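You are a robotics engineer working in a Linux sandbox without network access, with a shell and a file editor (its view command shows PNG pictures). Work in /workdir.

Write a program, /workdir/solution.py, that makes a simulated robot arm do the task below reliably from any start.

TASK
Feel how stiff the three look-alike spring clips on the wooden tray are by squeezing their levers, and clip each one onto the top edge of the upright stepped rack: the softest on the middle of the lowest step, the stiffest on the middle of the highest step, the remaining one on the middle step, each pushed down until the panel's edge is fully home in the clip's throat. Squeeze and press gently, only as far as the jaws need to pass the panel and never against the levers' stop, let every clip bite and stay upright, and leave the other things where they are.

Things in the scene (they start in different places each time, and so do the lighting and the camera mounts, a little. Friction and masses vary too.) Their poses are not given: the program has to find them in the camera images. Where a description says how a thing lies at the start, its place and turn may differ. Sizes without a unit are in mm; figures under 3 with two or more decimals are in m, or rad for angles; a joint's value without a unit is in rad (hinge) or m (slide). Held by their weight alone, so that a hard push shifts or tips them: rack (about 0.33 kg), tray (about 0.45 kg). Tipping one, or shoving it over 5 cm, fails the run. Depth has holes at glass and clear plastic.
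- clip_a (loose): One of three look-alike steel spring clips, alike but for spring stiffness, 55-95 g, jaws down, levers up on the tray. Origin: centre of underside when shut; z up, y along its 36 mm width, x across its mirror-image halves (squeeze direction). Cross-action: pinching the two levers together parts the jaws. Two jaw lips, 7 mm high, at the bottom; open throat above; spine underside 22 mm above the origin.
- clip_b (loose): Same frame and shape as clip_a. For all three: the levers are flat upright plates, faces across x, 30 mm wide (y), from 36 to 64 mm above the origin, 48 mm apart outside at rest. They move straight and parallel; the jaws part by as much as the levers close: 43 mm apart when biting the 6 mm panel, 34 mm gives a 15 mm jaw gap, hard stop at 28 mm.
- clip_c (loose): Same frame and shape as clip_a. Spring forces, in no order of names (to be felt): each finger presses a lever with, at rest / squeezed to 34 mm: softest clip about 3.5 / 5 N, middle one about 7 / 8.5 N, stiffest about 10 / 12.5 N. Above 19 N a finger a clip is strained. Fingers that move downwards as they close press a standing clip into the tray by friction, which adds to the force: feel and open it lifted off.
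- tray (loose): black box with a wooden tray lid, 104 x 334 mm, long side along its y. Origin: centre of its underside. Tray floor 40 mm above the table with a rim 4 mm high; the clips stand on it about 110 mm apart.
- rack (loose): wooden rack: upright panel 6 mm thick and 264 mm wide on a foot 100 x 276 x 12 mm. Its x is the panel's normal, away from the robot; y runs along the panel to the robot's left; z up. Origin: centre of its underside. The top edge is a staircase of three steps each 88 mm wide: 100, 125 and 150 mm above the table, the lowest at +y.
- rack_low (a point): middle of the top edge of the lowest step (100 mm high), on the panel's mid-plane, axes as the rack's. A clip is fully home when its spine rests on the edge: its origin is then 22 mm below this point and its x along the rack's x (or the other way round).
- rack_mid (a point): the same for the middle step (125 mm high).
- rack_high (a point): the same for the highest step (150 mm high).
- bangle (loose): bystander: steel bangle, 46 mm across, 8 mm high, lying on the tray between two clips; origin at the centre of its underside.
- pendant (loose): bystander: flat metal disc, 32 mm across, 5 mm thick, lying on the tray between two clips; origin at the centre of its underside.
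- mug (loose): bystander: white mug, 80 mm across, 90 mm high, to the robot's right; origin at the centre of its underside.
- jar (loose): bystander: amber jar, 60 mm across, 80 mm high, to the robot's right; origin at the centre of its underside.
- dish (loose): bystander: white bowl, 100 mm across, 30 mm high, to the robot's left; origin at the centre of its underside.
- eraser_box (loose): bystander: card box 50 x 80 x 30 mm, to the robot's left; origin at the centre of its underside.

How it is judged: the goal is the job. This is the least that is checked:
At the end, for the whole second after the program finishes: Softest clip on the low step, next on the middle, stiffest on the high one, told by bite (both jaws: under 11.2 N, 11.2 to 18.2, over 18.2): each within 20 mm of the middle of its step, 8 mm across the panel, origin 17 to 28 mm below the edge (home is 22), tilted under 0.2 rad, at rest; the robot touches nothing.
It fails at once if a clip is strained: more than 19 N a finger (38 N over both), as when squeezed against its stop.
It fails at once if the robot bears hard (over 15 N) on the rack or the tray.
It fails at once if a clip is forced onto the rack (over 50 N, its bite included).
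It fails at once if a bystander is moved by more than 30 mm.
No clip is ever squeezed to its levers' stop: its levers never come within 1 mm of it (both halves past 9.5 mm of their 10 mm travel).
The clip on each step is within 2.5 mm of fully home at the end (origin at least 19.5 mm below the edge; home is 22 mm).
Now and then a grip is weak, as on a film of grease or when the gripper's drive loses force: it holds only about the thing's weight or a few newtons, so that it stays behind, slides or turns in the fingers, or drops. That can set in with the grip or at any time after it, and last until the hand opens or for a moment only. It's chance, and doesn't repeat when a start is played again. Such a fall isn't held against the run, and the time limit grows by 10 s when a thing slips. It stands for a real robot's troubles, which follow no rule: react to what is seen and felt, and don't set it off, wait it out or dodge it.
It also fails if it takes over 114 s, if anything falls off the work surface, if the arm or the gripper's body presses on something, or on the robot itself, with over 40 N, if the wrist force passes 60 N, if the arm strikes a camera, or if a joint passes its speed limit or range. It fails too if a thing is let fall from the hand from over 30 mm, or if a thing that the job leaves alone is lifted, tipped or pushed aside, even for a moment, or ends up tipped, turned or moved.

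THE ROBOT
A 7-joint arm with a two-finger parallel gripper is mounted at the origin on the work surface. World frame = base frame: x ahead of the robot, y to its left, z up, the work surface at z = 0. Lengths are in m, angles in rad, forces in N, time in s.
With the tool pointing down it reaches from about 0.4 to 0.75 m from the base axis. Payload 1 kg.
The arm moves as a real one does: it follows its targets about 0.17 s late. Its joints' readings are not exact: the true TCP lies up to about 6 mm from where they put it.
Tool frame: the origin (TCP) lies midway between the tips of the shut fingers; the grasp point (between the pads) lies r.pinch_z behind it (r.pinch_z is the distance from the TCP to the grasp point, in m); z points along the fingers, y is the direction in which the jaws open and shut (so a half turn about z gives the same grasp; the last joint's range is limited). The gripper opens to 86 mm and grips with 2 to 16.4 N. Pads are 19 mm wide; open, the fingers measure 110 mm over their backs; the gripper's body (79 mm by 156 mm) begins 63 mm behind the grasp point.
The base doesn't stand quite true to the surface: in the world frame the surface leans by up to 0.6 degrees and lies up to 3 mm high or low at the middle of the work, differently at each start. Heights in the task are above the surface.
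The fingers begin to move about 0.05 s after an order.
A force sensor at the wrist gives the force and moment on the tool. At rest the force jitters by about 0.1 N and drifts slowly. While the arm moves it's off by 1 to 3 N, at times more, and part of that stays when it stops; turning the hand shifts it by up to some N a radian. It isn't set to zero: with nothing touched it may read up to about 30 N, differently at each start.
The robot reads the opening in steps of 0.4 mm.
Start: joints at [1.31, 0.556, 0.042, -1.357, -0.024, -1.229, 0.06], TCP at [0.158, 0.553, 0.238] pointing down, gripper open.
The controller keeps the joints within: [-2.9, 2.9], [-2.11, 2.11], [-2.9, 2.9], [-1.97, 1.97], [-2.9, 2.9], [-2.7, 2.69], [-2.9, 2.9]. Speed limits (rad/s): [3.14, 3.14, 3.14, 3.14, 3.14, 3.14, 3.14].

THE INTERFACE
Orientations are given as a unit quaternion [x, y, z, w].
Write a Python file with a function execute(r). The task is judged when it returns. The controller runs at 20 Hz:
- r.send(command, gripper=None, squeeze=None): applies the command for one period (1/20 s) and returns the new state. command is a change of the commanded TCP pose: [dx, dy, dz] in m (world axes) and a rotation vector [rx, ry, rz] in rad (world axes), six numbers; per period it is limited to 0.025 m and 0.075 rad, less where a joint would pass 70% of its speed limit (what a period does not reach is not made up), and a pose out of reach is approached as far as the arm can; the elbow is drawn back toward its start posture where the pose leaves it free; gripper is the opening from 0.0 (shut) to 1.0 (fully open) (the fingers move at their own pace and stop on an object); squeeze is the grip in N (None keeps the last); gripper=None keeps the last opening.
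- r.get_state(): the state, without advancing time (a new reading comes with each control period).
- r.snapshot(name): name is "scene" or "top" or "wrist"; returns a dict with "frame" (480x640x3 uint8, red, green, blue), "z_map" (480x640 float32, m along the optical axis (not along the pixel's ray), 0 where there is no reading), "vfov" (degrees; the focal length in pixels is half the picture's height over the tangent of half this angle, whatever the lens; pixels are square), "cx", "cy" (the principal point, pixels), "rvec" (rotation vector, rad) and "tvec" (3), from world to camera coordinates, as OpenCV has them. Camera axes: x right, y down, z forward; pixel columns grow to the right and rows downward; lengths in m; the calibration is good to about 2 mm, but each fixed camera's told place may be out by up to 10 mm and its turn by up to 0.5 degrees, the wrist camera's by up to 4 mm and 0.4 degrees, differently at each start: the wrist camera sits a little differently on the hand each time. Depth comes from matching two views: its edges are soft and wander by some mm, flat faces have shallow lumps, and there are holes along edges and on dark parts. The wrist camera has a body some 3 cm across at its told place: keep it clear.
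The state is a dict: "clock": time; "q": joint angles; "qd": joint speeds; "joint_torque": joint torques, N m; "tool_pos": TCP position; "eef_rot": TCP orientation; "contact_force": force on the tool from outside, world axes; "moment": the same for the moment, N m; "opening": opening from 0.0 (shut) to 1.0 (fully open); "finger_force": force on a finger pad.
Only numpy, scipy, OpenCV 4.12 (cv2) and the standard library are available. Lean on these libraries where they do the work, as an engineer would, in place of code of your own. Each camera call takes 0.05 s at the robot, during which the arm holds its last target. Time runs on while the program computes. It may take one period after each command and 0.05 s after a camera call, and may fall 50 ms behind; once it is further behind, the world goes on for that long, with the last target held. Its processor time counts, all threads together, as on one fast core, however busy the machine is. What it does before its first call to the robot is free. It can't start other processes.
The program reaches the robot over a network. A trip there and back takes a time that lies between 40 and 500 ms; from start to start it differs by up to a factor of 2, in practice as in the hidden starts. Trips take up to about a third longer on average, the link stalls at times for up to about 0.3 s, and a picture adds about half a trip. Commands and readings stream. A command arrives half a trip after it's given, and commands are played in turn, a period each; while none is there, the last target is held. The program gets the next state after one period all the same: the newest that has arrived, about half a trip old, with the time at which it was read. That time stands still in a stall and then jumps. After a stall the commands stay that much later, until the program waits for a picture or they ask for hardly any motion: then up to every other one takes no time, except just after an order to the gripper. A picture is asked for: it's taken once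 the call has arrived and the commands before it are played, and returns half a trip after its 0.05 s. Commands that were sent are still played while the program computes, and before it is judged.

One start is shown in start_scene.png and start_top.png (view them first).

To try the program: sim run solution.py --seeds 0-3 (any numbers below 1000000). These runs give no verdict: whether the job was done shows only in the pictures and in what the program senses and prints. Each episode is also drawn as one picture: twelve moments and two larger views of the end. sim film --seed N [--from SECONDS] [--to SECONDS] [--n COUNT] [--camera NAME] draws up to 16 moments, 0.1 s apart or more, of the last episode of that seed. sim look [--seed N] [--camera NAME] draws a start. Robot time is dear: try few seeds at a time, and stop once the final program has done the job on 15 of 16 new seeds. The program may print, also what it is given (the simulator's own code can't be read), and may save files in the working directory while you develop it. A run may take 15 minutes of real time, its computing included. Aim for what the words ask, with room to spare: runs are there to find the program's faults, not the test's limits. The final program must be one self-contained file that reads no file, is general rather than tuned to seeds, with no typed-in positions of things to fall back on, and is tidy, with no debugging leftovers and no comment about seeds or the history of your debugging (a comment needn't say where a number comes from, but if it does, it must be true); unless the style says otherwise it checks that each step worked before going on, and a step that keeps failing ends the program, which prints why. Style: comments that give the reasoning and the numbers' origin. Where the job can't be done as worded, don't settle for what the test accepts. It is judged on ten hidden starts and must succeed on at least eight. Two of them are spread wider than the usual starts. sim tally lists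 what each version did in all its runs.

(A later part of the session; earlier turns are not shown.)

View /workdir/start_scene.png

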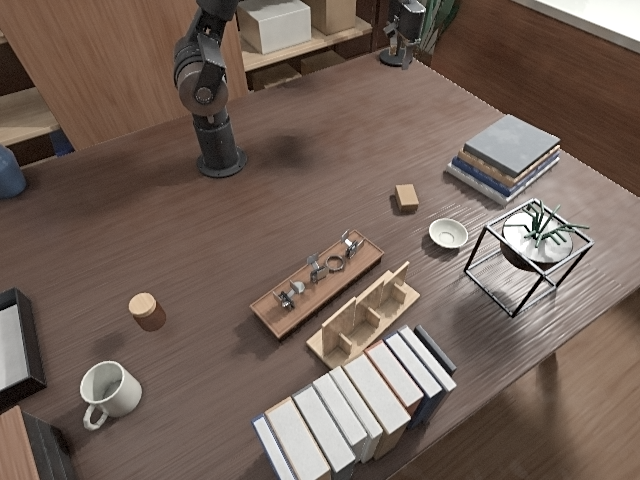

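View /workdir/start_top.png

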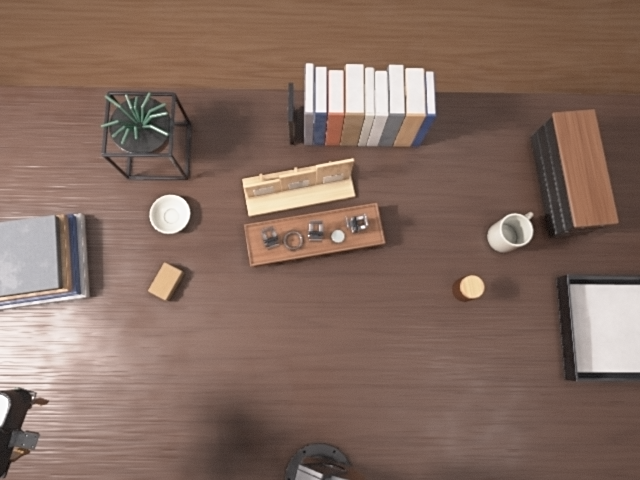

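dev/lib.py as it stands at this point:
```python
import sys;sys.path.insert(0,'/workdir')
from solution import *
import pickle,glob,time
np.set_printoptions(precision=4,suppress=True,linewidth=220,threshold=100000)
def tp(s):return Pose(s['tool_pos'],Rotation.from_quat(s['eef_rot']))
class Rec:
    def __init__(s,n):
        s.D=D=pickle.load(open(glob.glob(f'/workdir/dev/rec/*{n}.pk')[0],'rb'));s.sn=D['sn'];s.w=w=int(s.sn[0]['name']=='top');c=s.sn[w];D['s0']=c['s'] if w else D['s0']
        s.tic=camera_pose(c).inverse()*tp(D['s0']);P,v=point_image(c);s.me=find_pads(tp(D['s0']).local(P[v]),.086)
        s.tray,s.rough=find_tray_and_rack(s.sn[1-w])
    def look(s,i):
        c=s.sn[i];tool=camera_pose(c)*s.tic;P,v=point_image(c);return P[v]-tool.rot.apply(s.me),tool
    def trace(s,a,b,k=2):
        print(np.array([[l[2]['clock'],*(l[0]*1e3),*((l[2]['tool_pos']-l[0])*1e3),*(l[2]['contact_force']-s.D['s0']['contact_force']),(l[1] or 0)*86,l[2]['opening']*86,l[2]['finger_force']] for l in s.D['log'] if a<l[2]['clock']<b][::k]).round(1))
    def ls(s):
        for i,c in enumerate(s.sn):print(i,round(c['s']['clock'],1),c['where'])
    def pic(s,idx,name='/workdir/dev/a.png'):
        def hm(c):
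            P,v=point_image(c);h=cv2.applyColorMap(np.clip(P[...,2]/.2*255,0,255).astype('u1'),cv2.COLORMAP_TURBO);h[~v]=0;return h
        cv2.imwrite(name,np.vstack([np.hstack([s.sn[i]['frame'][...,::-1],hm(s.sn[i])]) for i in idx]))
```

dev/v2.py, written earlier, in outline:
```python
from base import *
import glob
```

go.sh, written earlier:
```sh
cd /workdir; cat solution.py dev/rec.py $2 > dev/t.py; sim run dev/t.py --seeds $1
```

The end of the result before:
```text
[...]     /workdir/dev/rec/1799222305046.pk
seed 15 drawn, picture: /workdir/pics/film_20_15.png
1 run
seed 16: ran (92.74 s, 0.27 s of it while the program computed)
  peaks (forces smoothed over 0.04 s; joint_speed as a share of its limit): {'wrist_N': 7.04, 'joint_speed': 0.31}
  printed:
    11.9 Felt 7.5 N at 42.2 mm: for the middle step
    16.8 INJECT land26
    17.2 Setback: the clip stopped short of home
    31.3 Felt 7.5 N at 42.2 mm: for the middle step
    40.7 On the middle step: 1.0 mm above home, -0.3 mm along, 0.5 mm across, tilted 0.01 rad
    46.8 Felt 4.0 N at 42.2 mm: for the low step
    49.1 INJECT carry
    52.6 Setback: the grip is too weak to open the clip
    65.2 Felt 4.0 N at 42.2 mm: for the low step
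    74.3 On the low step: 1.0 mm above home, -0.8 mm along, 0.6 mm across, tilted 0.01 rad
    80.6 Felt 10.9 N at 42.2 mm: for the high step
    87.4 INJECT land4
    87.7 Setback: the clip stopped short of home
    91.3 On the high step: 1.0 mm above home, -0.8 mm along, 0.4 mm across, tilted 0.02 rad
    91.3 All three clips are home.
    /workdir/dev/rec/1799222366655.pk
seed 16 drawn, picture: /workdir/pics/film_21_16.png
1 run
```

```bash
cd /workdir; cat > dev/inj2.py <<'E'

_send=_Rec.send
def _inj(s,c,g=None,f=None):
    import sys
    fr=sys._getframe(1);w={}
    while fr: w[fr.f_code.co_name]=fr;fr=fr.f_back
    if not hasattr(s,'done'): s.done=set();s.n=0;s.m=0;s.k=0
    if 'sort_clip' in w:
        i=len(w['sort_clip'].f_locals['self'].filled)
        if i==0 and 'look_at_held' in w and 0 not in s.done: s.done.add(0);s.k=6;print('INJECT drop low')
        if i==1 and 'carry' in w:
            s.n+=1
            if s.n==28: s.k=6;print('INJECT drop carry')
    if s.k: s.k-=1;g=.7 if s.k else .047/.086
    return _send(s,c,g,f)
_Rec.send=_inj
_loc=Job.locate;_n=[0]
def _locate(self,spot):
    _n[0]+=1
    if _n[0]==2: print('INJECT not seen');return None
    return _loc(self,spot)
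Job.locate=_locate
E
sh dev/go.sh 17 dev/inj2.py
```

```text
seed 17: ran (62.28 s, 0.45 s of it while the program computed)
  peaks (forces smoothed over 0.04 s; joint_speed as a share of its limit): {'wrist_N': 5.46, 'joint_speed': 0.33}
  printed:
    15.1 Felt 4.1 N at 42.2 mm: for the low step
    15.7 INJECT drop low
    16.4 Setback: the clip has slipped in the fingers
    20.8 INJECT not seen
    28.1 Felt 4.1 N at 42.2 mm: for the low step
    37.9 On the low step: 0.7 mm above home, -1.3 mm along, -0.1 mm across, tilted 0.00 rad
    44.2 Felt 7.5 N at 42.2 mm: for the middle step
    46.9 INJECT drop carry
    48.1 Setback: the clip has left the fingers
    50.4 Setback: cannot make out the clip's barrel on the middle step
    51.5 Setback: cannot see the clip's barrel on the middle step
    55.9 Setback: 1 clips seen standing on the tray, not 2
    57.0 Setback: 1 clips seen standing on the tray, not 2
    58.2 Setback: 1 clips seen standing on the tray, not 2
    59.5 Setback: 1 clips seen standing on the tray, not 2
    60.8 Setback: 1 clips seen standing on the tray, not 2
    60.8 Stopped: could not find the clip standing on the tray again in 5 tries
    /workdir/dev/rec/1799222432465.pk
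seed 17 drawn, picture: /workdir/pics/film_22_17.png
1 run
```

View /workdir/pics/film_22_17.png

```bash
cd /workdir; cat solution.py
```

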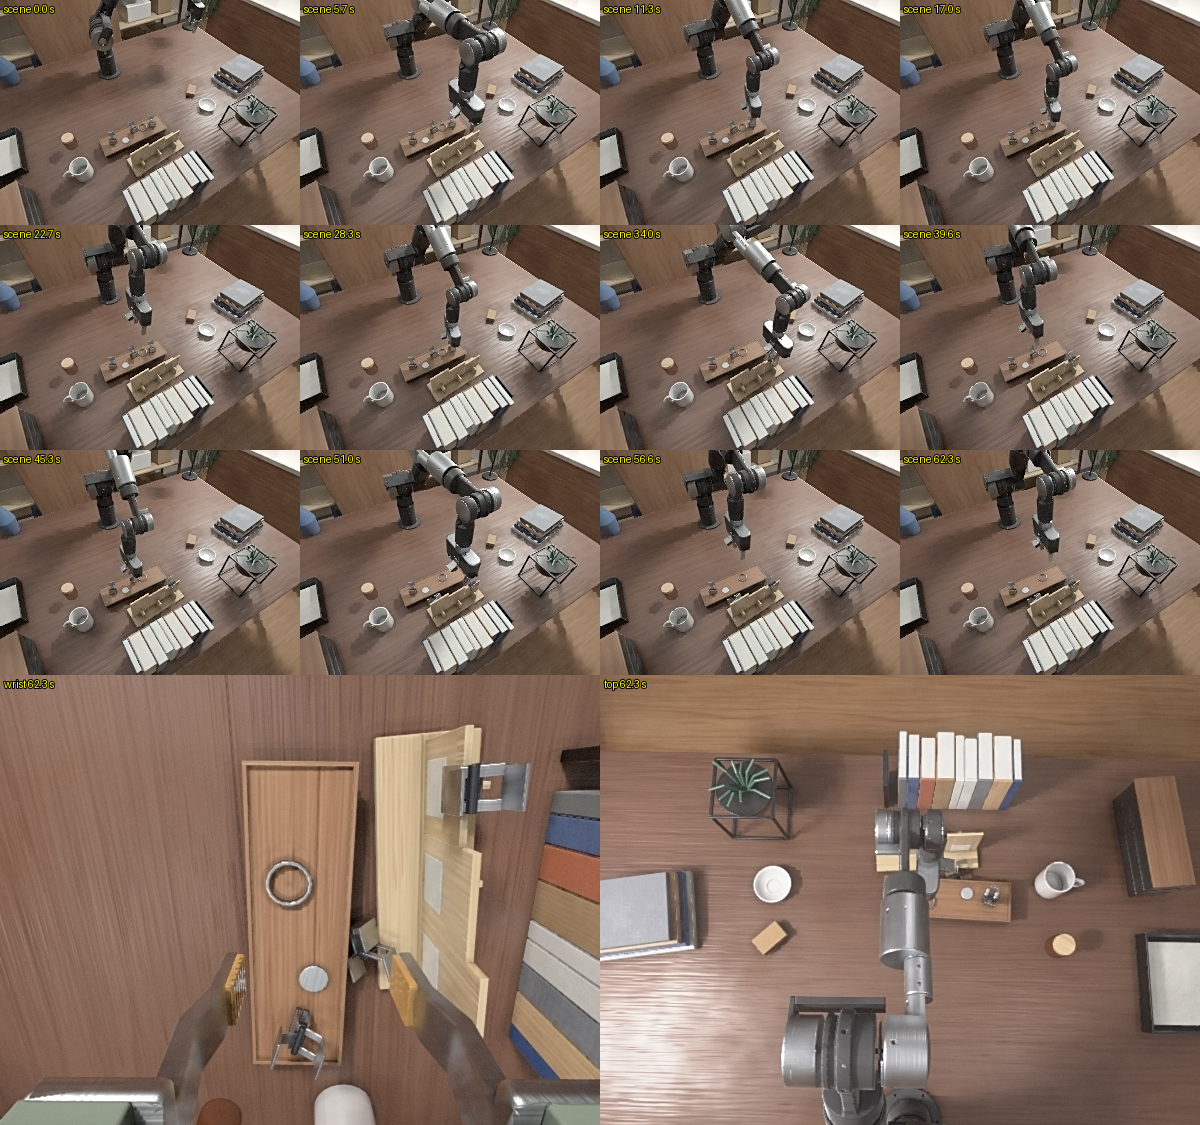

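```text
"""Sort three spring clips by feel and clip them onto the stepped rack.

The top camera finds tray and rack roughly; everything finer comes from the wrist
camera's depth. Each clip is gripped by its levers, lifted, squeezed and told by
the finger force. Over its step, one picture shows both the held clip and the panel's
edge, so that the errors of the joints and of the camera's mount cancel. The clip is
opened, lowered until the wrist feels the spine land, let go, and checked in a last picture.

Units are m, rad, N and s. "Yaw" is the heading of a thing's x axis.
"""
from collections import deque
from dataclasses import dataclass

import cv2
import numpy as np
from scipy import ndimage, stats
from scipy.spatial.transform import Rotation

PERIOD = 0.05
UP = np.array([0.0, 0.0, 1.0])

# Sizes from the task; a clip's heights are above its origin.
TRAY_SIZE = np.array([0.104, 0.334])
TRAY_FLOOR = 0.040
STEP_WIDTH = 0.088
STEP_Y = np.array([STEP_WIDTH, 0.0, -STEP_WIDTH])
STEP_HEIGHT = np.array([0.100, 0.125, 0.150])
STEP_NAME = ("low", "middle", "high")
LEVER_MIDDLE, LEVER_TOP = 0.050, 0.064
CLIP_HALF_WIDTH = 0.018
THROAT = 0.022
FULL_OPENING = 0.086
PAD_WIDTH = 0.019
# The spring's barrel lies along the clip's y, between the levers. Its ridge is the
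# clip's plainest feature in depth; this is its height as measured in wrist pictures.
RIDGE = 0.036

# Openings of the hand.
CLEAR = 0.066      # 9 mm of room on either side of the levers (48 mm at rest)
RELEASE = 0.060    # 8 mm of room on either side of a biting clip (43 mm)
# A clip is carried with its levers barely moved. The spring's preload is grip enough, and
# a wound-up spring would fling the fingers open if their drive gave way.
HOLD = 0.047
FEEL = 0.042       # well into the spring's travel
SPREAD = 0.0355    # jaws 13.5 mm apart for a 6 mm panel; the stop is 7.5 mm further
# The fingers stop at the opening asked for, so this is only a ceiling: enough for the
# stiffest spring (12.5 N), and short of straining a clip (19 N).
SQUEEZE = 15.5
# Finger force at FEEL, interpolated from the task's figures for 48 and 34 mm.
SPRING_FORCE = np.array([4.1, 7.6, 11.1])

CRUISE = STEP_HEIGHT[2] - THROAT + LEVER_TOP + 0.03   # fingertips 3 cm over the highest clip
HOVER = 0.025      # of the jaws over the edge on arrival: as far as a clip can slide unseen
READY = 0.007      # of the jaws over the edge when they are opened
SAG = 0.004        # joint friction leaves the arm up to 3 mm from its target
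TOUCH = 1.5        # rise of the wrist force that means contact in a slow approach
BUMP = 5.0         # the same for a brisk move, when the sensor is off by up to 3 N
SEATED = 0.0018    # largest gap under the spine; a clip that is home measures about 0.6 mm
TRIES = 5


class Failure(Exception):
    """The job cannot go on."""


class Setback(Exception):
    """This try at a clip went wrong, but another may work."""


# ---------------------------------------------------------------- geometry

def turned(yaw):
    return Rotation.from_rotvec(yaw * UP)


def hand_down(yaw):
    """Fingers down and closing along `yaw`, the wrist camera on the robot's left."""
    return turned(yaw) * Rotation.from_matrix([[0, 1, 0], [1, 0, 0], [0, 0, -1]])


def yaw_across(direction):
    """Yaw, facing away from the robot, of a thing whose y lies along `direction`."""
    return np.arctan2(direction[1], direction[0]) % np.pi - np.pi / 2


@dataclass
class Pose:
    pos: np.ndarray
    rot: Rotation

    def world(self, local):
        return self.rot.apply(local) + self.pos

    def local(self, world):
        return (world - self.pos) @ self.rot.as_matrix()

    def shifted(self, local):
        return Pose(self.world(local), self.rot)

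    def raised(self, height):
        return Pose(self.pos + height * UP, self.rot)

    def at_height_of(self, other):
        return self.raised(other.pos[2] - self.pos[2])

    def inverse(self):
        return Pose(-self.rot.inv().apply(self.pos), self.rot.inv())

    def __mul__(self, other):
        return Pose(self.world(other.pos), self.rot * other.rot)

    @property
    def yaw(self):
        return yaw_across(self.rot.apply([0, 1, 0]))


def inside(points, x, y, z):
    """The points that lie within the three (low, high) ranges."""
    low, high = np.transpose([x, y, z])
    return points[np.all((points > low) & (points < high), axis=1)]


def need(points, count, what):
    if len(points) < count:
        raise Setback(f"cannot see {what}")
    return points


# ---------------------------------------------------------------- vision

def camera_pose(shot):
    return Pose(np.ravel(shot["tvec"]), Rotation.from_rotvec(np.ravel(shot["rvec"]))).inverse()


def point_image(shot):
    """World point of every pixel, and the mask of pixels that have a depth."""
    z = shot["z_map"]
    focal = z.shape[0] / 2 / np.tan(np.radians(shot["vfov"]) / 2)
    row, col = np.ogrid[:z.shape[0], :z.shape[1]]
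    rays = np.dstack([(col - shot["cx"]) / focal * z, (row - shot["cy"]) / focal * z, z])
    camera = camera_pose(shot)
    return rays @ camera.rot.as_matrix().T + camera.pos, z > 0


def find_tray_and_rack(shot):
    """Rough poses, good to 2 cm, from the outlines of what stands within reach."""
    points, valid = point_image(shot)
    reach = np.hypot(points[..., 0], points[..., 1])
    valid &= (points[..., 0] > 0.25) & (reach < 0.9)
    table = points[valid & (abs(points[..., 2]) < 0.03)][::10]
    for band in (0.010, 0.005, 0.005):
        terms = np.c_[table[:, :2], np.ones(len(table))]
        plane = np.linalg.lstsq(terms, table[:, 2], rcond=None)[0]
        table = table[abs(terms @ plane - table[:, 2]) < band]
    height = points[..., 2] - points[..., :2] @ plane[:2] - plane[2]

    def best_outline(floor, size, typical_height, what):
        tall = valid & (height > floor)
        # A hole in the depth must not cut a thing in two.
        bridges = cv2.dilate(tall.astype(np.uint8), np.ones((11, 11), np.uint8)) & (shot["z_map"] == 0)
        labels = ndimage.label(tall | (bridges > 0))[0] * tall
        found = []
        for label in 1 + np.flatnonzero(np.bincount(labels.ravel())[1:] > 150):
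            blob = labels == label
            centre, sides, angle = cv2.minAreaRect(points[blob][:, :2].astype(np.float32))
            angle = np.radians(angle + (90 if sides[1] > sides[0] else 0))
            misfit = (abs(np.sort(sides) - size).sum()
                      + 2 * abs(np.median(height[blob]) - typical_height))
            yaw = yaw_across([np.cos(angle), np.sin(angle)])
            found.append((misfit, Pose(np.array([*centre, 0.0]), turned(yaw))))
        if not found or min(f[0] for f in found) > 0.12:
            raise Setback(f"cannot see {what}")
        return min(found, key=lambda f: f[0])[1]

    # The cuts lie above the rack's foot and above the tray's rim. Soft depth smears the
    # panel to some 3 cm thick.
    return (best_outline(0.028, TRAY_SIZE, TRAY_FLOOR, "the tray"),
            best_outline(0.065, [0.03, 3 * STEP_WIDTH], 0.095, "the rack"))


def find_pads(points, opening):
    """Where the camera sees the middle of the pads, in the tool frame: its mount's error."""
    faces = []
    for side in (-1, 1):
        y = side * opening / 2
        pad = need(inside(points, (-0.02, 0.02), (y - 0.015, y + 0.015), (-0.024, -0.009)),
                   100, "the finger pads")
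        front = np.percentile(pad[:, 0], 85)
        face = pad[(pad[:, 0] < front - 0.004) & (pad[:, 0] > front - 0.014)]
        faces.append([front - PAD_WIDTH / 2, np.median(face[:, 1]), 0.0])
    return np.mean(faces, axis=0)


def crest(points):
    """Points on the top of a narrow level bar, without the smear down its sides."""
    return points[abs(points[:, 2] - np.percentile(points[:, 2], 75)) < 0.0015]


def find_rack(points, rough):
    """Fit the staircase of the bare panel's top edge."""
    panel = need(inside(rough.local(points), (-0.045, 0.045), (-0.18, 0.18), (0.085, 0.165)),
                 500, "the rack's panel")
    # Slide the staircase along y and z to where it explains the most points.
    sample = panel[::4]

    def support(y, z):
        step = np.floor(1.5 - (sample[:, 1] - y) / STEP_WIDTH).astype(int)
        near = abs(sample[:, 2] - z - STEP_HEIGHT[np.clip(step, 0, 2)]) < 0.002
        return np.sum(near & (step >= 0) & (step <= 2))

    y0, z0 = max(((y, z) for y in np.arange(-0.04, 0.04, 0.002)
                  for z in np.arange(-0.012, 0.012, 0.002)), key=lambda yz: support(*yz))
    edge = np.vstack([
        crest(need(inside(panel, (-1, 1), (y - 0.038, y + 0.038), (z - 0.005, z + 0.005)),
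                   60, "all three steps")) - height * UP
        for y, z, height in zip(STEP_Y + y0, STEP_HEIGHT + z0, STEP_HEIGHT)])
    dx, dy, x, y = cv2.fitLine(edge[:, :2].astype(np.float32), cv2.DIST_L1, 0, 1e-4, 1e-4).ravel()
    centre = np.array([x + (y0 - y) * dx / dy, y0, np.median(edge[:, 2])])
    return rough * Pose(centre, turned(yaw_across([dx, dy])))


def find_edge(points, step):
    """Refine a step's pose across the panel and in height. The stretch used is the one
    on the camera's side of the clip, which the clip does not hide."""
    edge = crest(need(inside(step.local(points), (-0.012, 0.012), (0.024, 0.041), (-0.008, 0.006)),
                      40, "the step's edge"))
    return step.shifted([np.mean(edge[:, 0]), 0, np.median(edge[:, 2])])


def find_ridge(points, expected):
    """Pose of a roughly upright clip from its barrel. The yaw is taken as expected;
    the clip may have slid along its levers' faces or turned in their plane."""
    strip = need(inside(expected.local(points), (-0.006, 0.006), (-0.035, 0.035),
                        (RIDGE - 0.024, RIDGE + 0.022)), 150, "the clip")
    # The top of each 2 mm slice; slices with few points hold only smear.
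    slices = np.round(strip[:, 1] / 0.002)
    tops = np.array([[0.002 * s, np.percentile(strip[slices == s, 2], 85)]
                     for s in np.unique(slices) if np.sum(slices == s) >= 12]).reshape(-1, 2)
    need(tops, 8, "the clip's barrel")
    # Keep the slices near the highest one: the panel's edge may lie in the strip too.
    tops = tops[abs(tops[:, 0] - tops[np.argmax(tops[:, 1]), 0]) < 2 * CLIP_HALF_WIDTH]
    tops = need(tops[tops[:, 1] > tops[:, 1].max() - 0.011], 8, "the clip's barrel")
    slope, level = stats.siegelslopes(tops[:, 1], tops[:, 0])
    pitch = Rotation.from_rotvec([np.arctan(slope), 0, 0])
    line = Pose(level * UP, pitch)
    ridge = need(inside(line.local(strip), (-1, 1), (-1, 1), (-0.0015, 0.0015)), 80, "the clip's barrel")
    back, front = np.percentile(ridge[:, 1], [1, 99])
    if not 0.022 < front - back < 0.042:
        raise Setback("cannot make out the clip's barrel")
    # The end that faces the camera is sharp; the far end is smeared away.
    return expected * line.shifted([np.mean(ridge[:, 0]), front - CLIP_HALF_WIDTH, -RIDGE])


def find_standing_clips(points, floor):
    """Poses of the upright clips among `points`, each from the tops of its two levers."""
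    tops = points[abs(points[:, 2] - floor - 0.058) < 0.010]
    if len(tops) == 0:
        return []
    # On a 2 mm grid, levers 48 mm apart grow together; neighbouring clips do not.
    cells = ((tops[:, :2] - tops[:, :2].min(axis=0)) / 0.002).astype(int)
    grid = np.zeros(cells.max(axis=0) + 1)
    np.add.at(grid, tuple(cells.T), 1)
    solid = grid >= 2
    labels, count = ndimage.label(ndimage.distance_transform_edt(~solid) < 12)
    member = np.where(solid, labels, 0)[tuple(cells.T)]
    clips = []
    for label in range(1, count + 1):
        pair = tops[member == label, :2]
        if len(pair) < 60:
            continue
        centre = pair.mean(axis=0)
        across = np.linalg.svd(pair - centre, full_matrices=False)[2][0]
        for _ in range(3):
            side = (pair - centre) @ across > 0
            one, other = pair[side].mean(axis=0), pair[~side].mean(axis=0)
            centre, across = (one + other) / 2, one - other
        if 0.040 < np.linalg.norm(across) < 0.053:
            yaw = yaw_across([-across[1], across[0]])
            clips.append(Pose(np.array([*centre, floor]), turned(yaw)))
    return clips


def find_clips_on_tray(points, tray):
    half_x, half_y = TRAY_SIZE / 2
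    over = inside(tray.local(points), (-half_x - 0.02, half_x + 0.02),
                  (-half_y - 0.02, half_y + 0.02), (0.025, 0.125))
    floor = need(over[over[:, 2] < 0.055], 1000, "the tray's floor")
    return find_standing_clips(tray.world(over), np.median(floor[:, 2]))


# ---------------------------------------------------------------- the arm

class Arm:
    """Smooth moves, guarded descents, the fingers, and calibrated wrist pictures."""

    def __init__(self, r):
        self.r = r
        shot = r.snapshot("wrist")
        self.state = r.get_state()
        self.target = self.pose
        self.forces = deque([self.state["contact_force"][2]], maxlen=3)
        # The camera's told pose follows the joints' readings, so its place on the hand,
        # taken once at rest, gives the tool's pose at the instant of any later picture.
        self.tool_in_camera = camera_pose(shot).inverse() * self.pose
        points, valid = point_image(shot)
        self.mount_error = find_pads(self.pose.local(points[valid]), self.opening)

    @property
    def pose(self):
        return Pose(np.array(self.state["tool_pos"]), Rotation.from_quat(self.state["eef_rot"]))

    @property
    def opening(self):
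        return self.state["opening"] * FULL_OPENING

    @property
    def pinch(self):
        return self.state["finger_force"]

    @property
    def lift_force(self):
        """Upward force on the tool, but for an unknown zero; a median against spikes."""
        return np.median(self.forces)

    def step(self, target=None, opening=None):
        target = target or self.target
        command = np.r_[target.pos - self.target.pos, (target.rot * self.target.rot.inv()).as_rotvec()]
        self.state = self.r.send(command, None if opening is None else opening / FULL_OPENING,
                                 None if opening is None else SQUEEZE)
        self.target = target
        self.forces.append(self.state["contact_force"][2])

    def move(self, *path, speed=0.25):
        """Pass through the poses of `path` in one motion, the corners rounded."""
        poses = [self.target]
        for goal in path:
            start = poses[-1]
            turn = (goal.rot * start.rot.inv()).as_rotvec()
            count = int(max(np.linalg.norm(goal.pos - start.pos) / speed,
                            np.linalg.norm(turn) / 1.0) / PERIOD) + 1
            poses += [Pose(start.pos + t * (goal.pos - start.pos), Rotation.from_rotvec(t * turn) * start.rot)
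                      for t in np.arange(1, count + 1) / count]
        # A running mean over 0.35 s gives the ramps, and cuts a corner by about 1 cm.
        width = 7
        poses = poses[:1] * (width - 2) + poses + poses[-1:] * (width - 1)
< truncated lines 346-385 >
... arm's lag
        shot, tool = self.picture()
        if np.linalg.norm(tool.pos - self.target.pos) > SAG and not self.settle():
            # Commands are relative, and the arm may have started off its target or had a
            # move cut short by a limit: count on from where it really is.
            shot, tool = self.picture()
            self.target = tool
        points, valid = point_image(shot)
        # Depth smears from the fingers' outline into the scene: blank a margin round them.
        x, y, z = np.moveaxis(tool.local(points), -1, 0)
        hand = valid & (z < -0.002) & (abs(x) < 0.02) & (abs(y) > self.opening / 2 - 0.004) & (abs(y) < 0.07)
        valid &= cv2.dilate(hand.astype(np.uint8), np.ones((17, 17), np.uint8)) == 0
        return points[valid] - tool.rot.apply(self.mount_error), tool

    def steer(self, goal, drop):
        """One period of a descent: down by `drop`, and sideways against the arm's sag.
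        The gain is low enough (1/s) for the 0.7 s that the loop may be late."""
        sideways = np.clip(goal.pos - self.pose.pos, -0.002, 0.002) * PERIOD
        self.step(Pose(self.target.pos + [*sideways[:2], -drop], self.target.rot))

    def lower(self, goal):
        """Go straight down to `goal`. False if something is in the way."""
        zero = self.lift_force
        while self.target.pos[2] > goal.pos[2] + 1e-6:
            self.steer(goal, min(0.05 * PERIOD, self.target.pos[2] - goal.pos[2]))
            if self.lift_force - zero > BUMP:
                return False
        self.settle()
        return self.lift_force - zero < BUMP

    def land(self, goal, abort=lambda: False):
        """Go down until the held clip rests on something at about `goal`, slowing to a
        creep on the way (a halt would let the joints stick). False if stopped early."""
        zero = self.lift_force
        free = [zero]
        while not abort():
            height, lead = self.pose.pos[2] - goal.pos[2], self.target.pos[2] - goal.pos[2]
            if height > 0.002:
                if self.lift_force - zero > BUMP or lead < -0.008:
                    self.step(self.target.raised(max(0, height - lead)))   # take the load off
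                    break
                free.append(self.lift_force)
            # In a weak grip the clip slides in the fingers before any force builds up,
            # so having gone 2.5 mm past the goal counts as a landing too.
            elif self.lift_force - np.median(free[-10:]) > TOUCH or height < -0.0025 or lead < -0.008:
                # Take back what was still on its way to the arm when contact was felt.
                self.step(self.target.raised(0.001))
                return True
            self.steer(goal, np.clip(2.5 * lead, 0.003, 0.03) * PERIOD)
        return False


# ---------------------------------------------------------------- the job

def persist(action, what):
    """The result of `action(attempt)`, tried again after a setback."""
    for attempt in range(TRIES):
        try:
            return action(attempt)
        except Setback as reason:
            print(f"Setback: {reason}")
    raise Failure(f"could not {what} in {TRIES} tries")


class Job:
    def __init__(self, r):
        self.tray, self.rack = persist(lambda _: find_tray_and_rack(r.snapshot("top")),
                                       "find the tray and the rack")
        self.arm = persist(lambda _: Arm(r), "calibrate the wrist camera")
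        # The tool's pose in a clip's frame: the grasp point in the middle of the levers.
        self.grasp = Pose((LEVER_MIDDLE - r.pinch_z) * UP, hand_down(0))
        self.waiting = []     # poses of the clips that have not been touched yet
        self.filled = set()   # steps that have their clip

    # ---- finding things

    def fly(self, goal):
        """With an empty hand: up, across above tray and rack, and down to `goal`."""
        here = self.arm.target
        if np.linalg.norm((goal.pos - here.pos)[:2]) < 0.02:
            self.arm.move(goal)
        else:
            self.arm.move(here.raised(max(0, CRUISE - here.pos[2])),
                          goal.raised(max(0, CRUISE - goal.pos[2])), goal)

    @staticmethod
    def view_of(thing, along, height, attempt):
        """A place from which the tilted wrist camera has the whole of `thing` in view.
        Holes in the depth depend on the viewpoint, so each attempt gets another."""
        aside = 0.005 * attempt * (-1) ** attempt
        return Pose(thing.world([aside, along + aside, height]), hand_down(thing.yaw))

    def survey_rack(self, attempt):
        arm = self.arm
        view = self.view_of(self.rack, 0.01, 0.26, attempt)
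        path = [view]
        if attempt == 0:
            # The way from the start is bowed out to 0.55 m from the base: short of the
            # desk's clutter, yet outside the circle that the arm cannot reach into.
            heading = (arm.target.pos + view.pos)[:2]
            path.insert(0, Pose(np.r_[0.55 * heading / np.linalg.norm(heading), 0.28],
                                Rotation.concatenate([arm.target.rot, view.rot]).mean()))
        arm.move(*path, speed=0.3)
        return find_rack(arm.look()[0], self.rack)

    def survey_tray(self, count, attempt):
        """The clips that stand on the tray, of which there should be `count`."""
        self.fly(self.view_of(self.tray, 0.035, 0.24, attempt))
        clips = find_clips_on_tray(self.arm.look()[0], self.tray)
        if len(clips) != count:
            raise Setback(f"{len(clips)} clips seen standing on the tray, not {count}")
        return clips

    def locate(self, spot):
        """A close look, from just above, at the clip that should be standing on `spot`."""
        self.fly((spot * self.grasp).raised(0.042))
        points = self.arm.look()[0]
        for clip in find_clips_on_tray(points, self.tray):
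            if np.linalg.norm(clip.pos - spot.pos) < 0.03:
                # The levers give the yaw, the barrel the more exact place.
                return Pose(find_ridge(points, clip).pos, clip.rot)
        return None

    def search(self):
        """The clip in work, after it has strayed: the one that is not a waiting one."""
        clips = persist(lambda attempt: self.survey_tray(len(self.waiting) + 1, attempt),
                        "find the clip standing on the tray again")
        return max(clips, key=lambda clip: min((np.linalg.norm(clip.pos - other.pos)
                                                for other in self.waiting), default=0))

    # ---- the clip in the hand

    def holding(self):
        # A grip that has lost its force still has the levers, at rest, between the pads.
        return self.arm.pinch > 0.1 and self.arm.opening < 0.051

    def jaws_open(self):
        return self.arm.pinch > 1.0 and self.arm.opening < SPREAD + 0.002

    def look_at_held(self):
        """World points, and the tool's pose in the frame of the clip that it holds."""
        points, tool = self.arm.look()
        if not self.holding():
            raise Setback("the clip has left the fingers")
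        return points, find_ridge(points, tool * self.grasp.inverse()).inverse() * tool

    def check_grip(self, grasp, slide, turn):
        """The clip must be within `slide` and `turn` of its place in the fingers."""
        if (abs(grasp.pos[2] - self.grasp.pos[2]) > slide
                or (grasp.rot * self.grasp.rot.inv()).magnitude() > turn):
            raise Setback("the clip has slipped in the fingers")

    def grip(self, clip, opening):
        """Lower the open fingers on either side of the levers and close to `opening`."""
        arm = self.arm
        goal = clip * self.grasp
        arm.move(goal.at_height_of(arm.target))
        if not arm.lower(goal):
            raise Setback("the fingers met something on the way down")
        arm.fingers(opening)
        if not self.holding():
            raise Setback("there is no clip between the fingers")

    def feel(self):
        """Squeeze the lifted clip; returns the step that its spring belongs on.
        The three springs lie 3.5 N apart, so each can be told without the others."""
        arm = self.arm
        if not arm.fingers(FEEL):
            raise Setback("the grip is too weak to move the levers")
        k = int(np.argmin(abs(SPRING_FORCE - arm.pinch)))
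        if abs(arm.pinch / SPRING_FORCE[k] - 1) > 0.3:
            raise Setback(f"{arm.pinch:.1f} N is no clip's spring force")
        if k in self.filled:
            raise Setback(f"a second clip feels like the {STEP_NAME[k]} step's")
        print(f"Felt {arm.pinch:.1f} N at {arm.opening * 1000:.1f} mm: for the {STEP_NAME[k]} step")
        arm.fingers(HOLD)
        return k

    def let_go(self):
        """Open the hand and raise the fingertips clear of the levers."""
        if not self.arm.fingers(RELEASE) and self.holding():
            raise Failure("the hand does not open")
        self.arm.move(self.arm.target.raised(0.04), speed=0.1)

    # ---- at the rack

    def step_pose(self, k):
        return self.rack.shifted([0, STEP_Y[k], STEP_HEIGHT[k]])

    def at_rack(self):
        return abs(self.rack.local(self.arm.target.pos)[0]) < 0.03

    def approach(self, k):
        """The tool's places before and over step k: the way between them is square to
        the panel, so that it passes no other step and no other clip."""
        return [self.step_pose(k).shifted([x, 0, HOVER]) * self.grasp for x in (-0.075, 0)]

    def carry(self, k):
        before, over = self.approach(k)
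        self.arm.move(self.arm.target.at_height_of(before), before, over, speed=0.2)

    def push_on(self, k):
        """From above step k, open the clip, lower it until it is home, and let it bite."""
        arm = self.arm
        points, grasp = self.look_at_held()
        # Any slip that leaves a good hold is made up for by the tool's pose.
        self.check_grip(grasp, slide=0.020, turn=0.3)
        home = find_edge(points, self.step_pose(k)).raised(-THROAT) * grasp
        ready = home.raised(min(THROAT + READY, arm.pose.pos[2] - home.pos[2]))
        arm.move(Pose(arm.target.pos + ready.pos - arm.pose.pos, home.rot), speed=0.1)
        if not arm.fingers(SPREAD):
            raise Setback("the grip is too weak to open the clip")
        if not arm.land(home, abort=lambda: not self.jaws_open()):
            raise Setback("the clip stopped short of home")
        self.let_go()

    def inspect(self, k):
        """The pose of the clip on step k (None if there is none), and whether it is home."""
        for _ in range(2):
            try:
                points = self.arm.look()[0]
                home = find_edge(points, self.step_pose(k)).raised(-THROAT)
                clip = find_ridge(points, home.raised(0.008))
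                break
            except Setback as reason:
                print(f"Setback: {reason} on the {STEP_NAME[k]} step")
                self.arm.move(self.arm.target.shifted([0.02, 0, -0.01]))
        else:
            return None, False
        across, along, gap = home.local(clip.pos)
        tilt = (clip.rot * home.rot.inv()).magnitude()
        print(f"On the {STEP_NAME[k]} step: {gap * 1000:.1f} mm above home, {along * 1000:.1f} mm "
              f"along, {across * 1000:.1f} mm across, tilted {tilt:.2f} rad")
        # Half of what the task allows, or less.
        return clip, gap < SEATED and abs(along) < 0.010 and abs(across) < 0.004 and tilt < 0.08

    # ---- after a setback

    def bites_panel(self, k):
        """Whether the held clip has the panel between its lips."""
        try:
            clip = self.arm.pose * self.look_at_held()[1].inverse()
        except Setback:
            clip = self.arm.pose * self.grasp.inverse()
        return self.arm.opening < HOLD - 0.001 and self.step_pose(k).local(clip.pos)[2] < -0.002

    def put_down(self, spot):
        """Stand the held clip on `spot` again, however it sits in the fingers."""
        arm = self.arm
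        try:
            goal = spot * self.look_at_held()[1]
        except Setback:
            goal = spot * self.grasp
        if self.holding():
            arm.move(goal.raised(max(arm.target.pos[2] - goal.pos[2], 0.003)), speed=0.05)
            arm.land(goal)

    def free_hand(self, spot, k):
        """Get the hand open and clear. A weak grip is only mended by gripping anew, so
        the clip is left on the panel if it bites there, and on the tray otherwise."""
        arm = self.arm
        arm.settle()
        if self.holding() and not self.at_rack():
            self.put_down(spot)
        elif self.holding() and not self.bites_panel(k):
            before, over = self.approach(k)
            low = (spot * self.grasp).raised(0.03)
            arm.move(over, speed=0.1)
            arm.move(before, low.at_height_of(before), low, speed=0.15)
            self.put_down(spot)
        self.let_go()

    # ---- one clip from start to end

    def sort_clip(self, spot):
        arm = self.arm
        k = mounted = None
        for _ in range(TRIES):
            try:
                arm.step(opening=CLEAR)
                if mounted is None:
                    seen = self.locate(spot)
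                    if seen is None:
                        spot = self.search()
                        continue
                    spot = seen
                    self.grip(spot, HOLD)
                    # Just clear of the tray, which would otherwise add to the force felt.
                    arm.move(arm.target.raised(0.010), speed=0.05)
                    k = self.feel()
                    self.check_grip(self.look_at_held()[1], slide=0.005, turn=0.12)
                    self.carry(k)
                else:
                    self.grip(mounted, SPREAD)
                    if not self.jaws_open():
                        raise Setback("the grip is too weak to free the clip from the panel")
                    arm.move(arm.target.raised(0.006), speed=0.05)
                self.push_on(k)
            except Setback as reason:
                print(f"Setback: {reason}")
                self.free_hand(spot, k)
            mounted, home = self.inspect(k) if self.at_rack() else (None, False)
            if home:
                self.filled.add(k)
                return
        raise Failure(f"could not get a clip home in {TRIES} tries")

    def run(self):
        self.rack = persist(self.survey_rack, "make out the rack's steps")
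        clips = persist(lambda attempt: self.survey_tray(3, attempt), "find the three clips")
        # Nearest to the panel first, while no clip on the rack is in the hand's way.
        self.waiting = sorted(clips, key=lambda clip: -self.rack.local(clip.pos)[0])
        while self.waiting:
            self.sort_clip(self.waiting.pop(0))
        print("All three clips are home.")


def execute(r):
    try:
        Job(r).run()
    except Failure as reason:
        print(f"Stopped: {reason}")
```

```bash
cd /workdir; cp solution.py dev/old.py; python3 - <<'E'
s=open('solution.py').read()
i=s.index("    # On a 2 mm grid, levers 48");j=s.index("def find_clips_on_tray")
s=s[:i]+'''    # On a 2 mm grid, stray points drop out and the pieces of one lever grow together.
    cells = ((tops[:, :2] - tops[:, :2].min(axis=0)) / 0.002).astype(int)
    grid = np.zeros(cells.max(axis=0) + 1)
    np.add.at(grid, tuple(cells.T), 1)
    solid = grid >= 2
    labels, count = ndimage.label(ndimage.distance_transform_edt(~solid) < 5)
    member = np.where(solid, labels, 0)[tuple(cells.T)]
    levers = [tops[member == label, :2].mean(axis=0)
              for label in range(1, count + 1) if np.sum(member == label) >= 25]
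    # A clip's levers stand about 45 mm apart; those of its neighbours are much further.
    return [Pose(np.array([*(one + other) / 2, floor]),
                 turned(yaw_across([other[1] - one[1], one[0] - other[0]])))
            for one, other in combinations(levers, 2) if 0.038 < np.linalg.norm(one - other) < 0.055]


'''+s[j:]
s=s.replace("from dataclasses import dataclass\n","from dataclasses import dataclass\nfrom itertools import combinations\n")
s=s.replace('''                                "find the clip standing on the tray again")''','XX')
s=s.replace('"find the clip standing on the tray again")','"find the lost clip standing on the tray (it may have fallen over)")')
s=s.replace('raise Failure(f"could not {what} in {TRIES} tries")','raise Failure(f"in {TRIES} tries, could not {what}")')
open('solution.py','w').write(s)
E
cd dev; cat > marg.py <<'E'
from lib import *
import solution as S, old, collections
G=Pose(.0385*UP,hand_down(0));st=collections.defaultdict(list);_need=S.need
def need(p,c,w): st[(w,c)].append(len(p));return _need(p,c,w)
S.need=need
class FA(Arm):
    def __init__(s,r,c): s.r=s;s.c=c;s.tool_in_camera=r.tic;s.mount_error=r.me;s.state=c['s'];s.target=camera_pose(c)*r.tic
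    def hold(s,d):pass
    def snapshot(s,n):return s.c
    def get_state(s):return s.c['s']
for f in sorted(glob.glob('rec/*.pk')):
    r=Rec(f[-8:-3])
    if len(r.sn)<4: continue
    rack=find_rack(FA(r,r.sn[2]).look()[0],r.rough)
    for i,c in enumerate(r.sn[3:]):
        P,tool=FA(r,c).look();w=c['where']
        try:
          if 'look_at_held' in w: k=find_ridge(P,tool*G.inverse())
          if 'push_on' in w or 'inspect' in w:
            j=int(np.argmin(abs(STEP_Y-rack.local(tool.pos)[1])));e=find_edge(P,rack.shifted([0,STEP_Y[j],STEP_HEIGHT[j]]))
            if 'inspect' in w: find_ridge(P,e.raised(-.014))
          elif 'look_at_held' not in w:
            a=find_clips_on_tray(P,r.tray);b=old.find_clips_on_tray(P,r.tray)
            if i==0:
                st['n survey'].append(len(a))
                for x in a: st['dy'].append(min(np.linalg.norm(x.pos-y.pos) for y in a if y is not x)*1e3)
            elif tool.pos[2]<.15:
                x=min(a,key=lambda x:np.linalg.norm(x.pos-tool.pos));st['d'].append(np.linalg.norm((x.pos-tool.pos)[:2])*1e3);st['dyaw'].append(abs(x.yaw-(tool*G.inverse()).yaw));find_ridge(P,x)
            if len(a)!=len(b):print(f,i,len(a),len(b))
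        except Setback as x: print(f,i,w,x)
for k,v in st.items():print(k,len(v),np.percentile(v,[0,5,50,100]))
E
python3 marg.py
```

```text
rec/1799221791186.pk 0 2 3
rec/1799222066256.pk 0 2 3
rec/1799222305046.pk 0 2 3
rec/1799222432465.pk 12 ['picture', 'look', 'look_at_held', 'push_on'] cannot see the clip
rec/1799222432465.pk 13 ['picture', 'look', 'inspect', 'sort_clip'] cannot make out the clip's barrel
rec/1799222432465.pk 14 ['picture', 'look', 'inspect', 'sort_clip'] cannot see the clip's barrel
('the finger pads', 100) 34 [ 743.  780.  956. 1175.]
("the rack's panel", 500) 16 [1946.   2032.25 2275.   2995.  ]
('all three steps', 60) 48 [228.   243.45 401.5  561.  ]
("the tray's floor", 1000) 83 [15775.  32852.2 46080.  75003. ]
n survey 16 [0.  1.5 3.  3. ]
dy 41 [ 95.1837  99.2792 109.7689 119.8737]
d 58 [  1.3598   1.7473   3.5129 110.3312]
dyaw 58 [0.001  0.0023 0.0279 0.233 ]
('the clip', 150) 233 [   0.  1437.4 1974.  3136. ]
("the clip's barrel", 8) 463 [ 0. 19. 20. 34.]
("the clip's barrel", 80) 231 [ 235.  562.  895. 1181.]
("the step's edge", 40) 99 [126. 236. 281. 396.]
```

```bash
cd /workdir/dev; cat > m2.py <<'E'
exec(open('marg.py').read().split('for f in sorted')[0])
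from v2 import plot
rows=[]
for f in sorted(glob.glob('rec/*.pk')):
    r=Rec(f[-8:-3])
    if len(r.sn)<4: continue
    P,tool=FA(r,r.sn[3]).look();L=inside(r.tray.local(P),(-.07,.07),(-.18,.18),(.025,.125));fl=np.median(L[L[:,2]<.055,2]);q=L[L[:,2]-fl>.04]
    col=cv2.applyColorMap(np.clip((q[:,2]-fl-.04)/.024*255,0,255).astype('u1')[:,None],cv2.COLORMAP_TURBO)[:,0]
    n=len(find_clips_on_tray(P,r.tray));im=cv2.erode(plot([(q[:,:2],col)],((-.055,.055),(-.16,.16)),2000),np.ones((2,2),'u1'));cv2.putText(im,f[-8:-3]+' %d'%n,(5,20),0,.6,(0,0,0),2);rows.append(im)
cv2.imwrite('a.png',np.vstack([np.hstack(rows[:8]),np.hstack(rows[8:16])]))
E
python3 m2.py
```

View /workdir/dev/a.png

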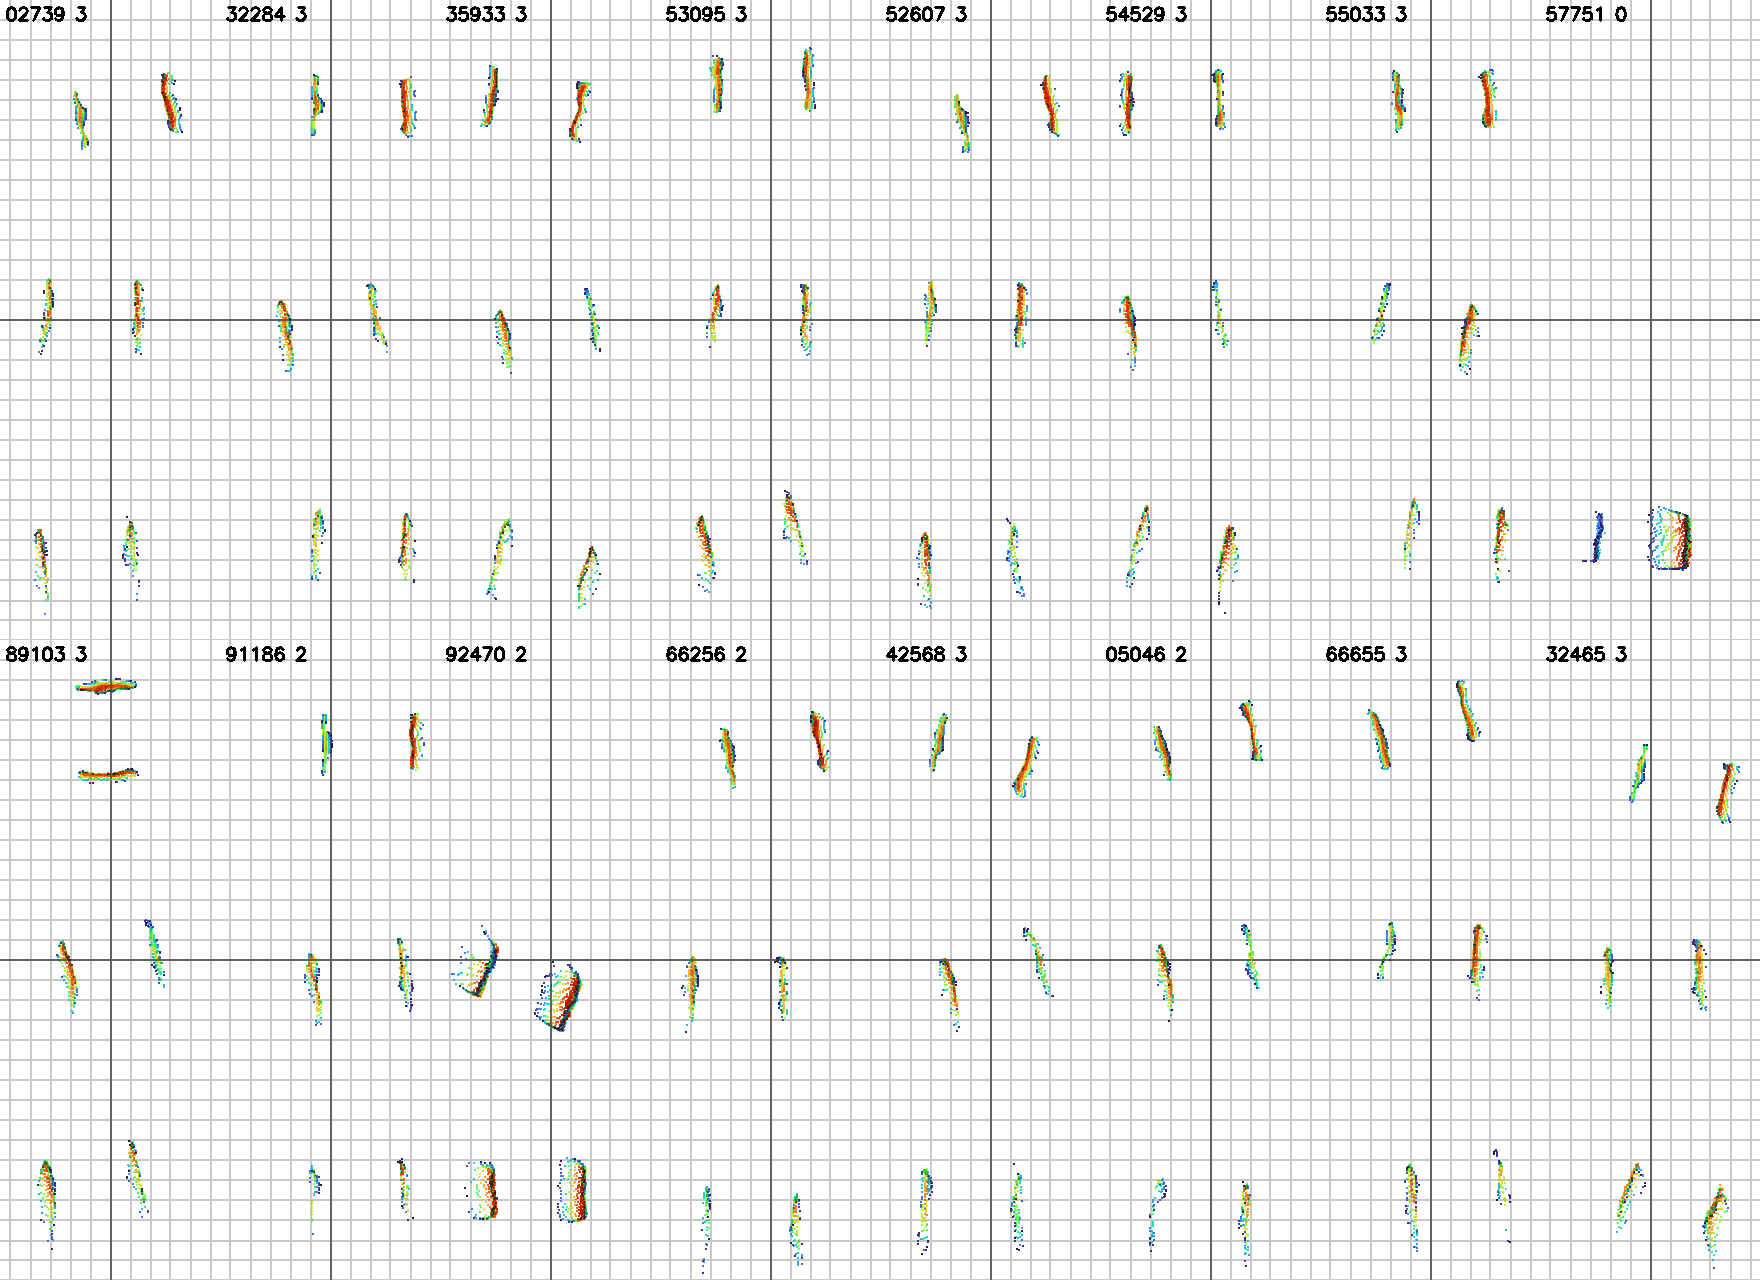

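```bash
cd /workdir; python3 - <<'E'
s=open('solution.py').read()
def rep(a,b):
    global s
    assert s.count(a)==1,a
    s=s.replace(a,b)
i=s.index("def find_standing_clips");j=s.index("def find_clips_on_tray")
s=s[:i]+'''def find_standing_clips(points, floor):
    """Poses of the upright clips among `points`, each from its two levers."""
    # From the barrel up a clip is all of a piece, and nothing else on the tray is that high.
    upper = points[(points[:, 2] > floor + 0.026) & (points[:, 2] < floor + LEVER_TOP + 0.005)]
    if len(upper) == 0:
        return []
    # On a 2 mm grid, stray points drop out and gaps of up to 16 mm close.
    cells = ((upper[:, :2] - upper[:, :2].min(axis=0)) / 0.002).astype(int)
    grid = np.zeros(cells.max(axis=0) + 1)
    np.add.at(grid, tuple(cells.T), 1)
    labels, count = ndimage.label(ndimage.distance_transform_edt(grid < 2) < 4.5)
    member = labels[tuple(cells.T)]
    clips = []
    for label in range(1, count + 1):
        levers = upper[(member == label) & (upper[:, 2] > floor + 0.044), :2]
        if len(levers) < 40:
            continue
        centre = levers.mean(axis=0)
        across = np.linalg.svd(levers - centre, full_matrices=False)[2][0]
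        for _ in range(3):
            side = (levers - centre) @ across > 0
            one, other = levers[side].mean(axis=0), levers[~side].mean(axis=0)
            centre, across = (one + other) / 2, one - other
        if 0.038 < np.linalg.norm(across) < 0.055:   # the plates' middles are 45 mm apart
            yaw = yaw_across([-across[1], across[0]])
            clips.append(Pose(np.array([*centre, floor]), turned(yaw)))
    return clips


'''+s[j:]
rep("from itertools import combinations\n","")
rep('''        return yaw_across(self.rot.apply([0, 1, 0]))
''','''        x, y, _ = self.rot.apply([1, 0, 0])
        return np.arctan2(y, x)

    def facing(self, yaw):
        """This pose or its half turn, whichever is nearer to `yaw`: a clip is alike both ways."""
        return self if np.cos(self.yaw - yaw) >= 0 else Pose(self.pos, turned(np.pi) * self.rot)
''')
rep("self.view_of(self.tray, 0.035, 0.24, attempt)","self.view_of(self.tray, 0.02, 0.24, attempt)")
rep('''not {count}")
        return clips
''','''not {count}")
        # With the hand's yaw along the arm the last joint is at -1.57, and turning left
        # takes it on toward its limit of -2.9. So prefer the half turn further right.
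        return [clip.facing(np.arctan2(clip.pos[1], clip.pos[0]) - 0.6) for clip in clips]
''')
rep('''                # The levers give the yaw''','''                clip = clip.facing(spot.yaw)
                # The levers give the yaw''')
open('solution.py','w').write(s)
E
cd dev; sed -i 's/a=find_clips_on_tray(P,r.tray);b=/a=[x.facing((tool*G.inverse()).yaw) for x in find_clips_on_tray(P,r.tray)];b=/' marg.py; python3 marg.py; cd ..; sh dev/go.sh 10;  cd dev; python3 - <<'E'
from lib import *
for f in sorted(glob.glob('rec/*.pk')):
    L=pickle.load(open(f,'rb'))['log']
    if L: q=np.array([l[2]['q'] for l in L]);print(f[-8:-3],q.min(0)[[3,6]],q.max(0)[[3,6]])
E
```

```text
seed 10: ran (63.01 s, 0.23 s of it while the program computed)
  peaks (forces smoothed over 0.04 s; joint_speed as a share of its limit): {'wrist_N': 6.54, 'joint_speed': 0.35}
  printed:
    14.3 Felt 7.5 N at 42.2 mm: for the middle step
    25.9 On the middle step: 0.4 mm above home, 0.3 mm along, -0.3 mm across, tilted 0.01 rad
    32.9 Felt 10.9 N at 42.2 mm: for the high step
    44.1 On the high step: 0.5 mm above home, -0.6 mm along, -0.1 mm across, tilted 0.00 rad
    51.0 Felt 4.0 N at 42.2 mm: for the low step
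    61.5 On the low step: 0.5 mm above home, 0.5 mm along, 0.5 mm across, tilted 0.01 rad
    61.5 All three clips are home.
    /workdir/dev/rec/1799222571210.pk
seed 10 drawn, picture: /workdir/pics/film_23_10.png
1 run
02739 [-1.6032 -1.3217] [-0.752   0.0603]
32284 [-1.809  -1.5449] [-1.1387  0.0603]
35933 [-1.8914 -1.5166] [-0.9217  0.0603]
53095 [-1.8886 -2.274 ] [-0.8246  0.0603]
52607 [-1.7121 -1.6574] [-0.7722  0.0603]
54529 [-1.7832 -2.0755] [-0.6311  0.0603]
55033 [-1.6431 -1.7948] [-0.7109  0.0603]
57751 [-1.8619 -1.7441] [-0.7005  0.0603]
89103 [-1.926  -2.8074] [-0.8747  0.0603]
91186 [-1.8983 -1.9226] [-0.7504  0.0603]
92470 [-1.8653 -1.756 ] [-1.0757  0.0603]
66256 [-1.941  -1.7312] [-1.2293  0.0603]
42568 [-1.7414 -2.3462] [-0.6013  0.0603]
05046 [-1.8173 -1.8936] [-0.7515  0.0603]
66655 [-1.7039 -1.9843] [-0.7461  0.0603]
32465 [-1.5911 -1.6913] [-0.7578  0.0603]
71210 [-1.9037 -2.0701] [-0.8419  0.1266]
Traceback (most recent call last):
  File "/workdir/dev/marg.py", line 26, in <module>
    for x in a: st['dy'].append(min(np.linalg.norm(x.pos-y.pos) for y in a if y is not x)*1e3)
                                ~~~^^^^^^^^^^^^^^^^^^^^^^^^^^^^^^^^^^^^^^^^^^^^^^^^^^^^^^
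ValueError: min() iterable argument is empty
```

```bash
cd /workdir/dev; sed -i 's/if i==0:/if tool.pos[2]>.2 and abs(r.tray.local(tool.pos)[0])<.03 and i<2:/' marg.py; python3 marg.py; python3 - <<'E'
from lib import *
X=[]
for f in sorted(glob.glob('rec/*.pk')):
    L=pickle.load(open(f,'rb'))['log']
    if L:
        s=min((l[2] for l in L),key=lambda s:s['q'][3]);X.append([np.hypot(*s['tool_pos'][:2]),s['tool_pos'][2],s['q'][3]])
print(np.array(sorted(X)))
E
```

```text
rec/1799221757751.pk 0 1 0
rec/1799222432465.pk 12 ['picture', 'look', 'look_at_held', 'push_on'] cannot see the clip
rec/1799222432465.pk 13 ['picture', 'look', 'inspect', 'sort_clip'] cannot make out the clip's barrel
rec/1799222432465.pk 14 ['picture', 'look', 'inspect', 'sort_clip'] cannot see the clip's barrel
('the finger pads', 100) 36 [ 743.  780.  956. 1175.]
("the rack's panel", 500) 17 [1946. 2038. 2249. 2995.]
('all three steps', 60) 51 [228. 233. 399. 561.]
("the tray's floor", 1000) 87 [15775.  32852.6 46224.  75003. ]
n survey 18 [3. 3. 3. 3.]
dy 54 [ 94.9943  95.7002 109.4785 122.1747]
d 61 [  1.2868   1.6445   3.4337 110.6728]
dyaw 61 [0.     0.0042 0.0308 0.2471]
('the clip', 150) 245 [   0. 1439. 1974. 3136.]
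("the clip's barrel", 8) 487 [ 0. 19. 20. 34.]
("the clip's barrel", 80) 243 [ 235.   559.1  887.  1181. ]
("the step's edge", 40) 105 [126. 236. 279. 396.]
[[ 0.4354  0.0833 -1.941 ]
 [ 0.4518  0.0796 -1.8914]
 [ 0.4566  0.0815 -1.9037]
 [ 0.4593  0.076  -1.8983]
 [ 0.461   0.0852 -1.8886]
 [ 0.4635  0.0826 -1.8619]
 [ 0.4638  0.0824 -1.926 ]
 [ 0.4699  0.0846 -1.8653]
 [ 0.4877  0.2507 -1.6032]
 [ 0.4897  0.0812 -1.8173]
 [ 0.49    0.0805 -1.809 ]
 [ 0.4997  0.0803 -1.7832]
 [ 0.5088  0.0808 -1.7414]
 [ 0.5214  0.0855 -1.7121]
 [ 0.5262  0.0847 -1.7039]
 [ 0.5443  0.0841 -1.6431]
 [ 0.5534  0.0847 -1.5911]]
```

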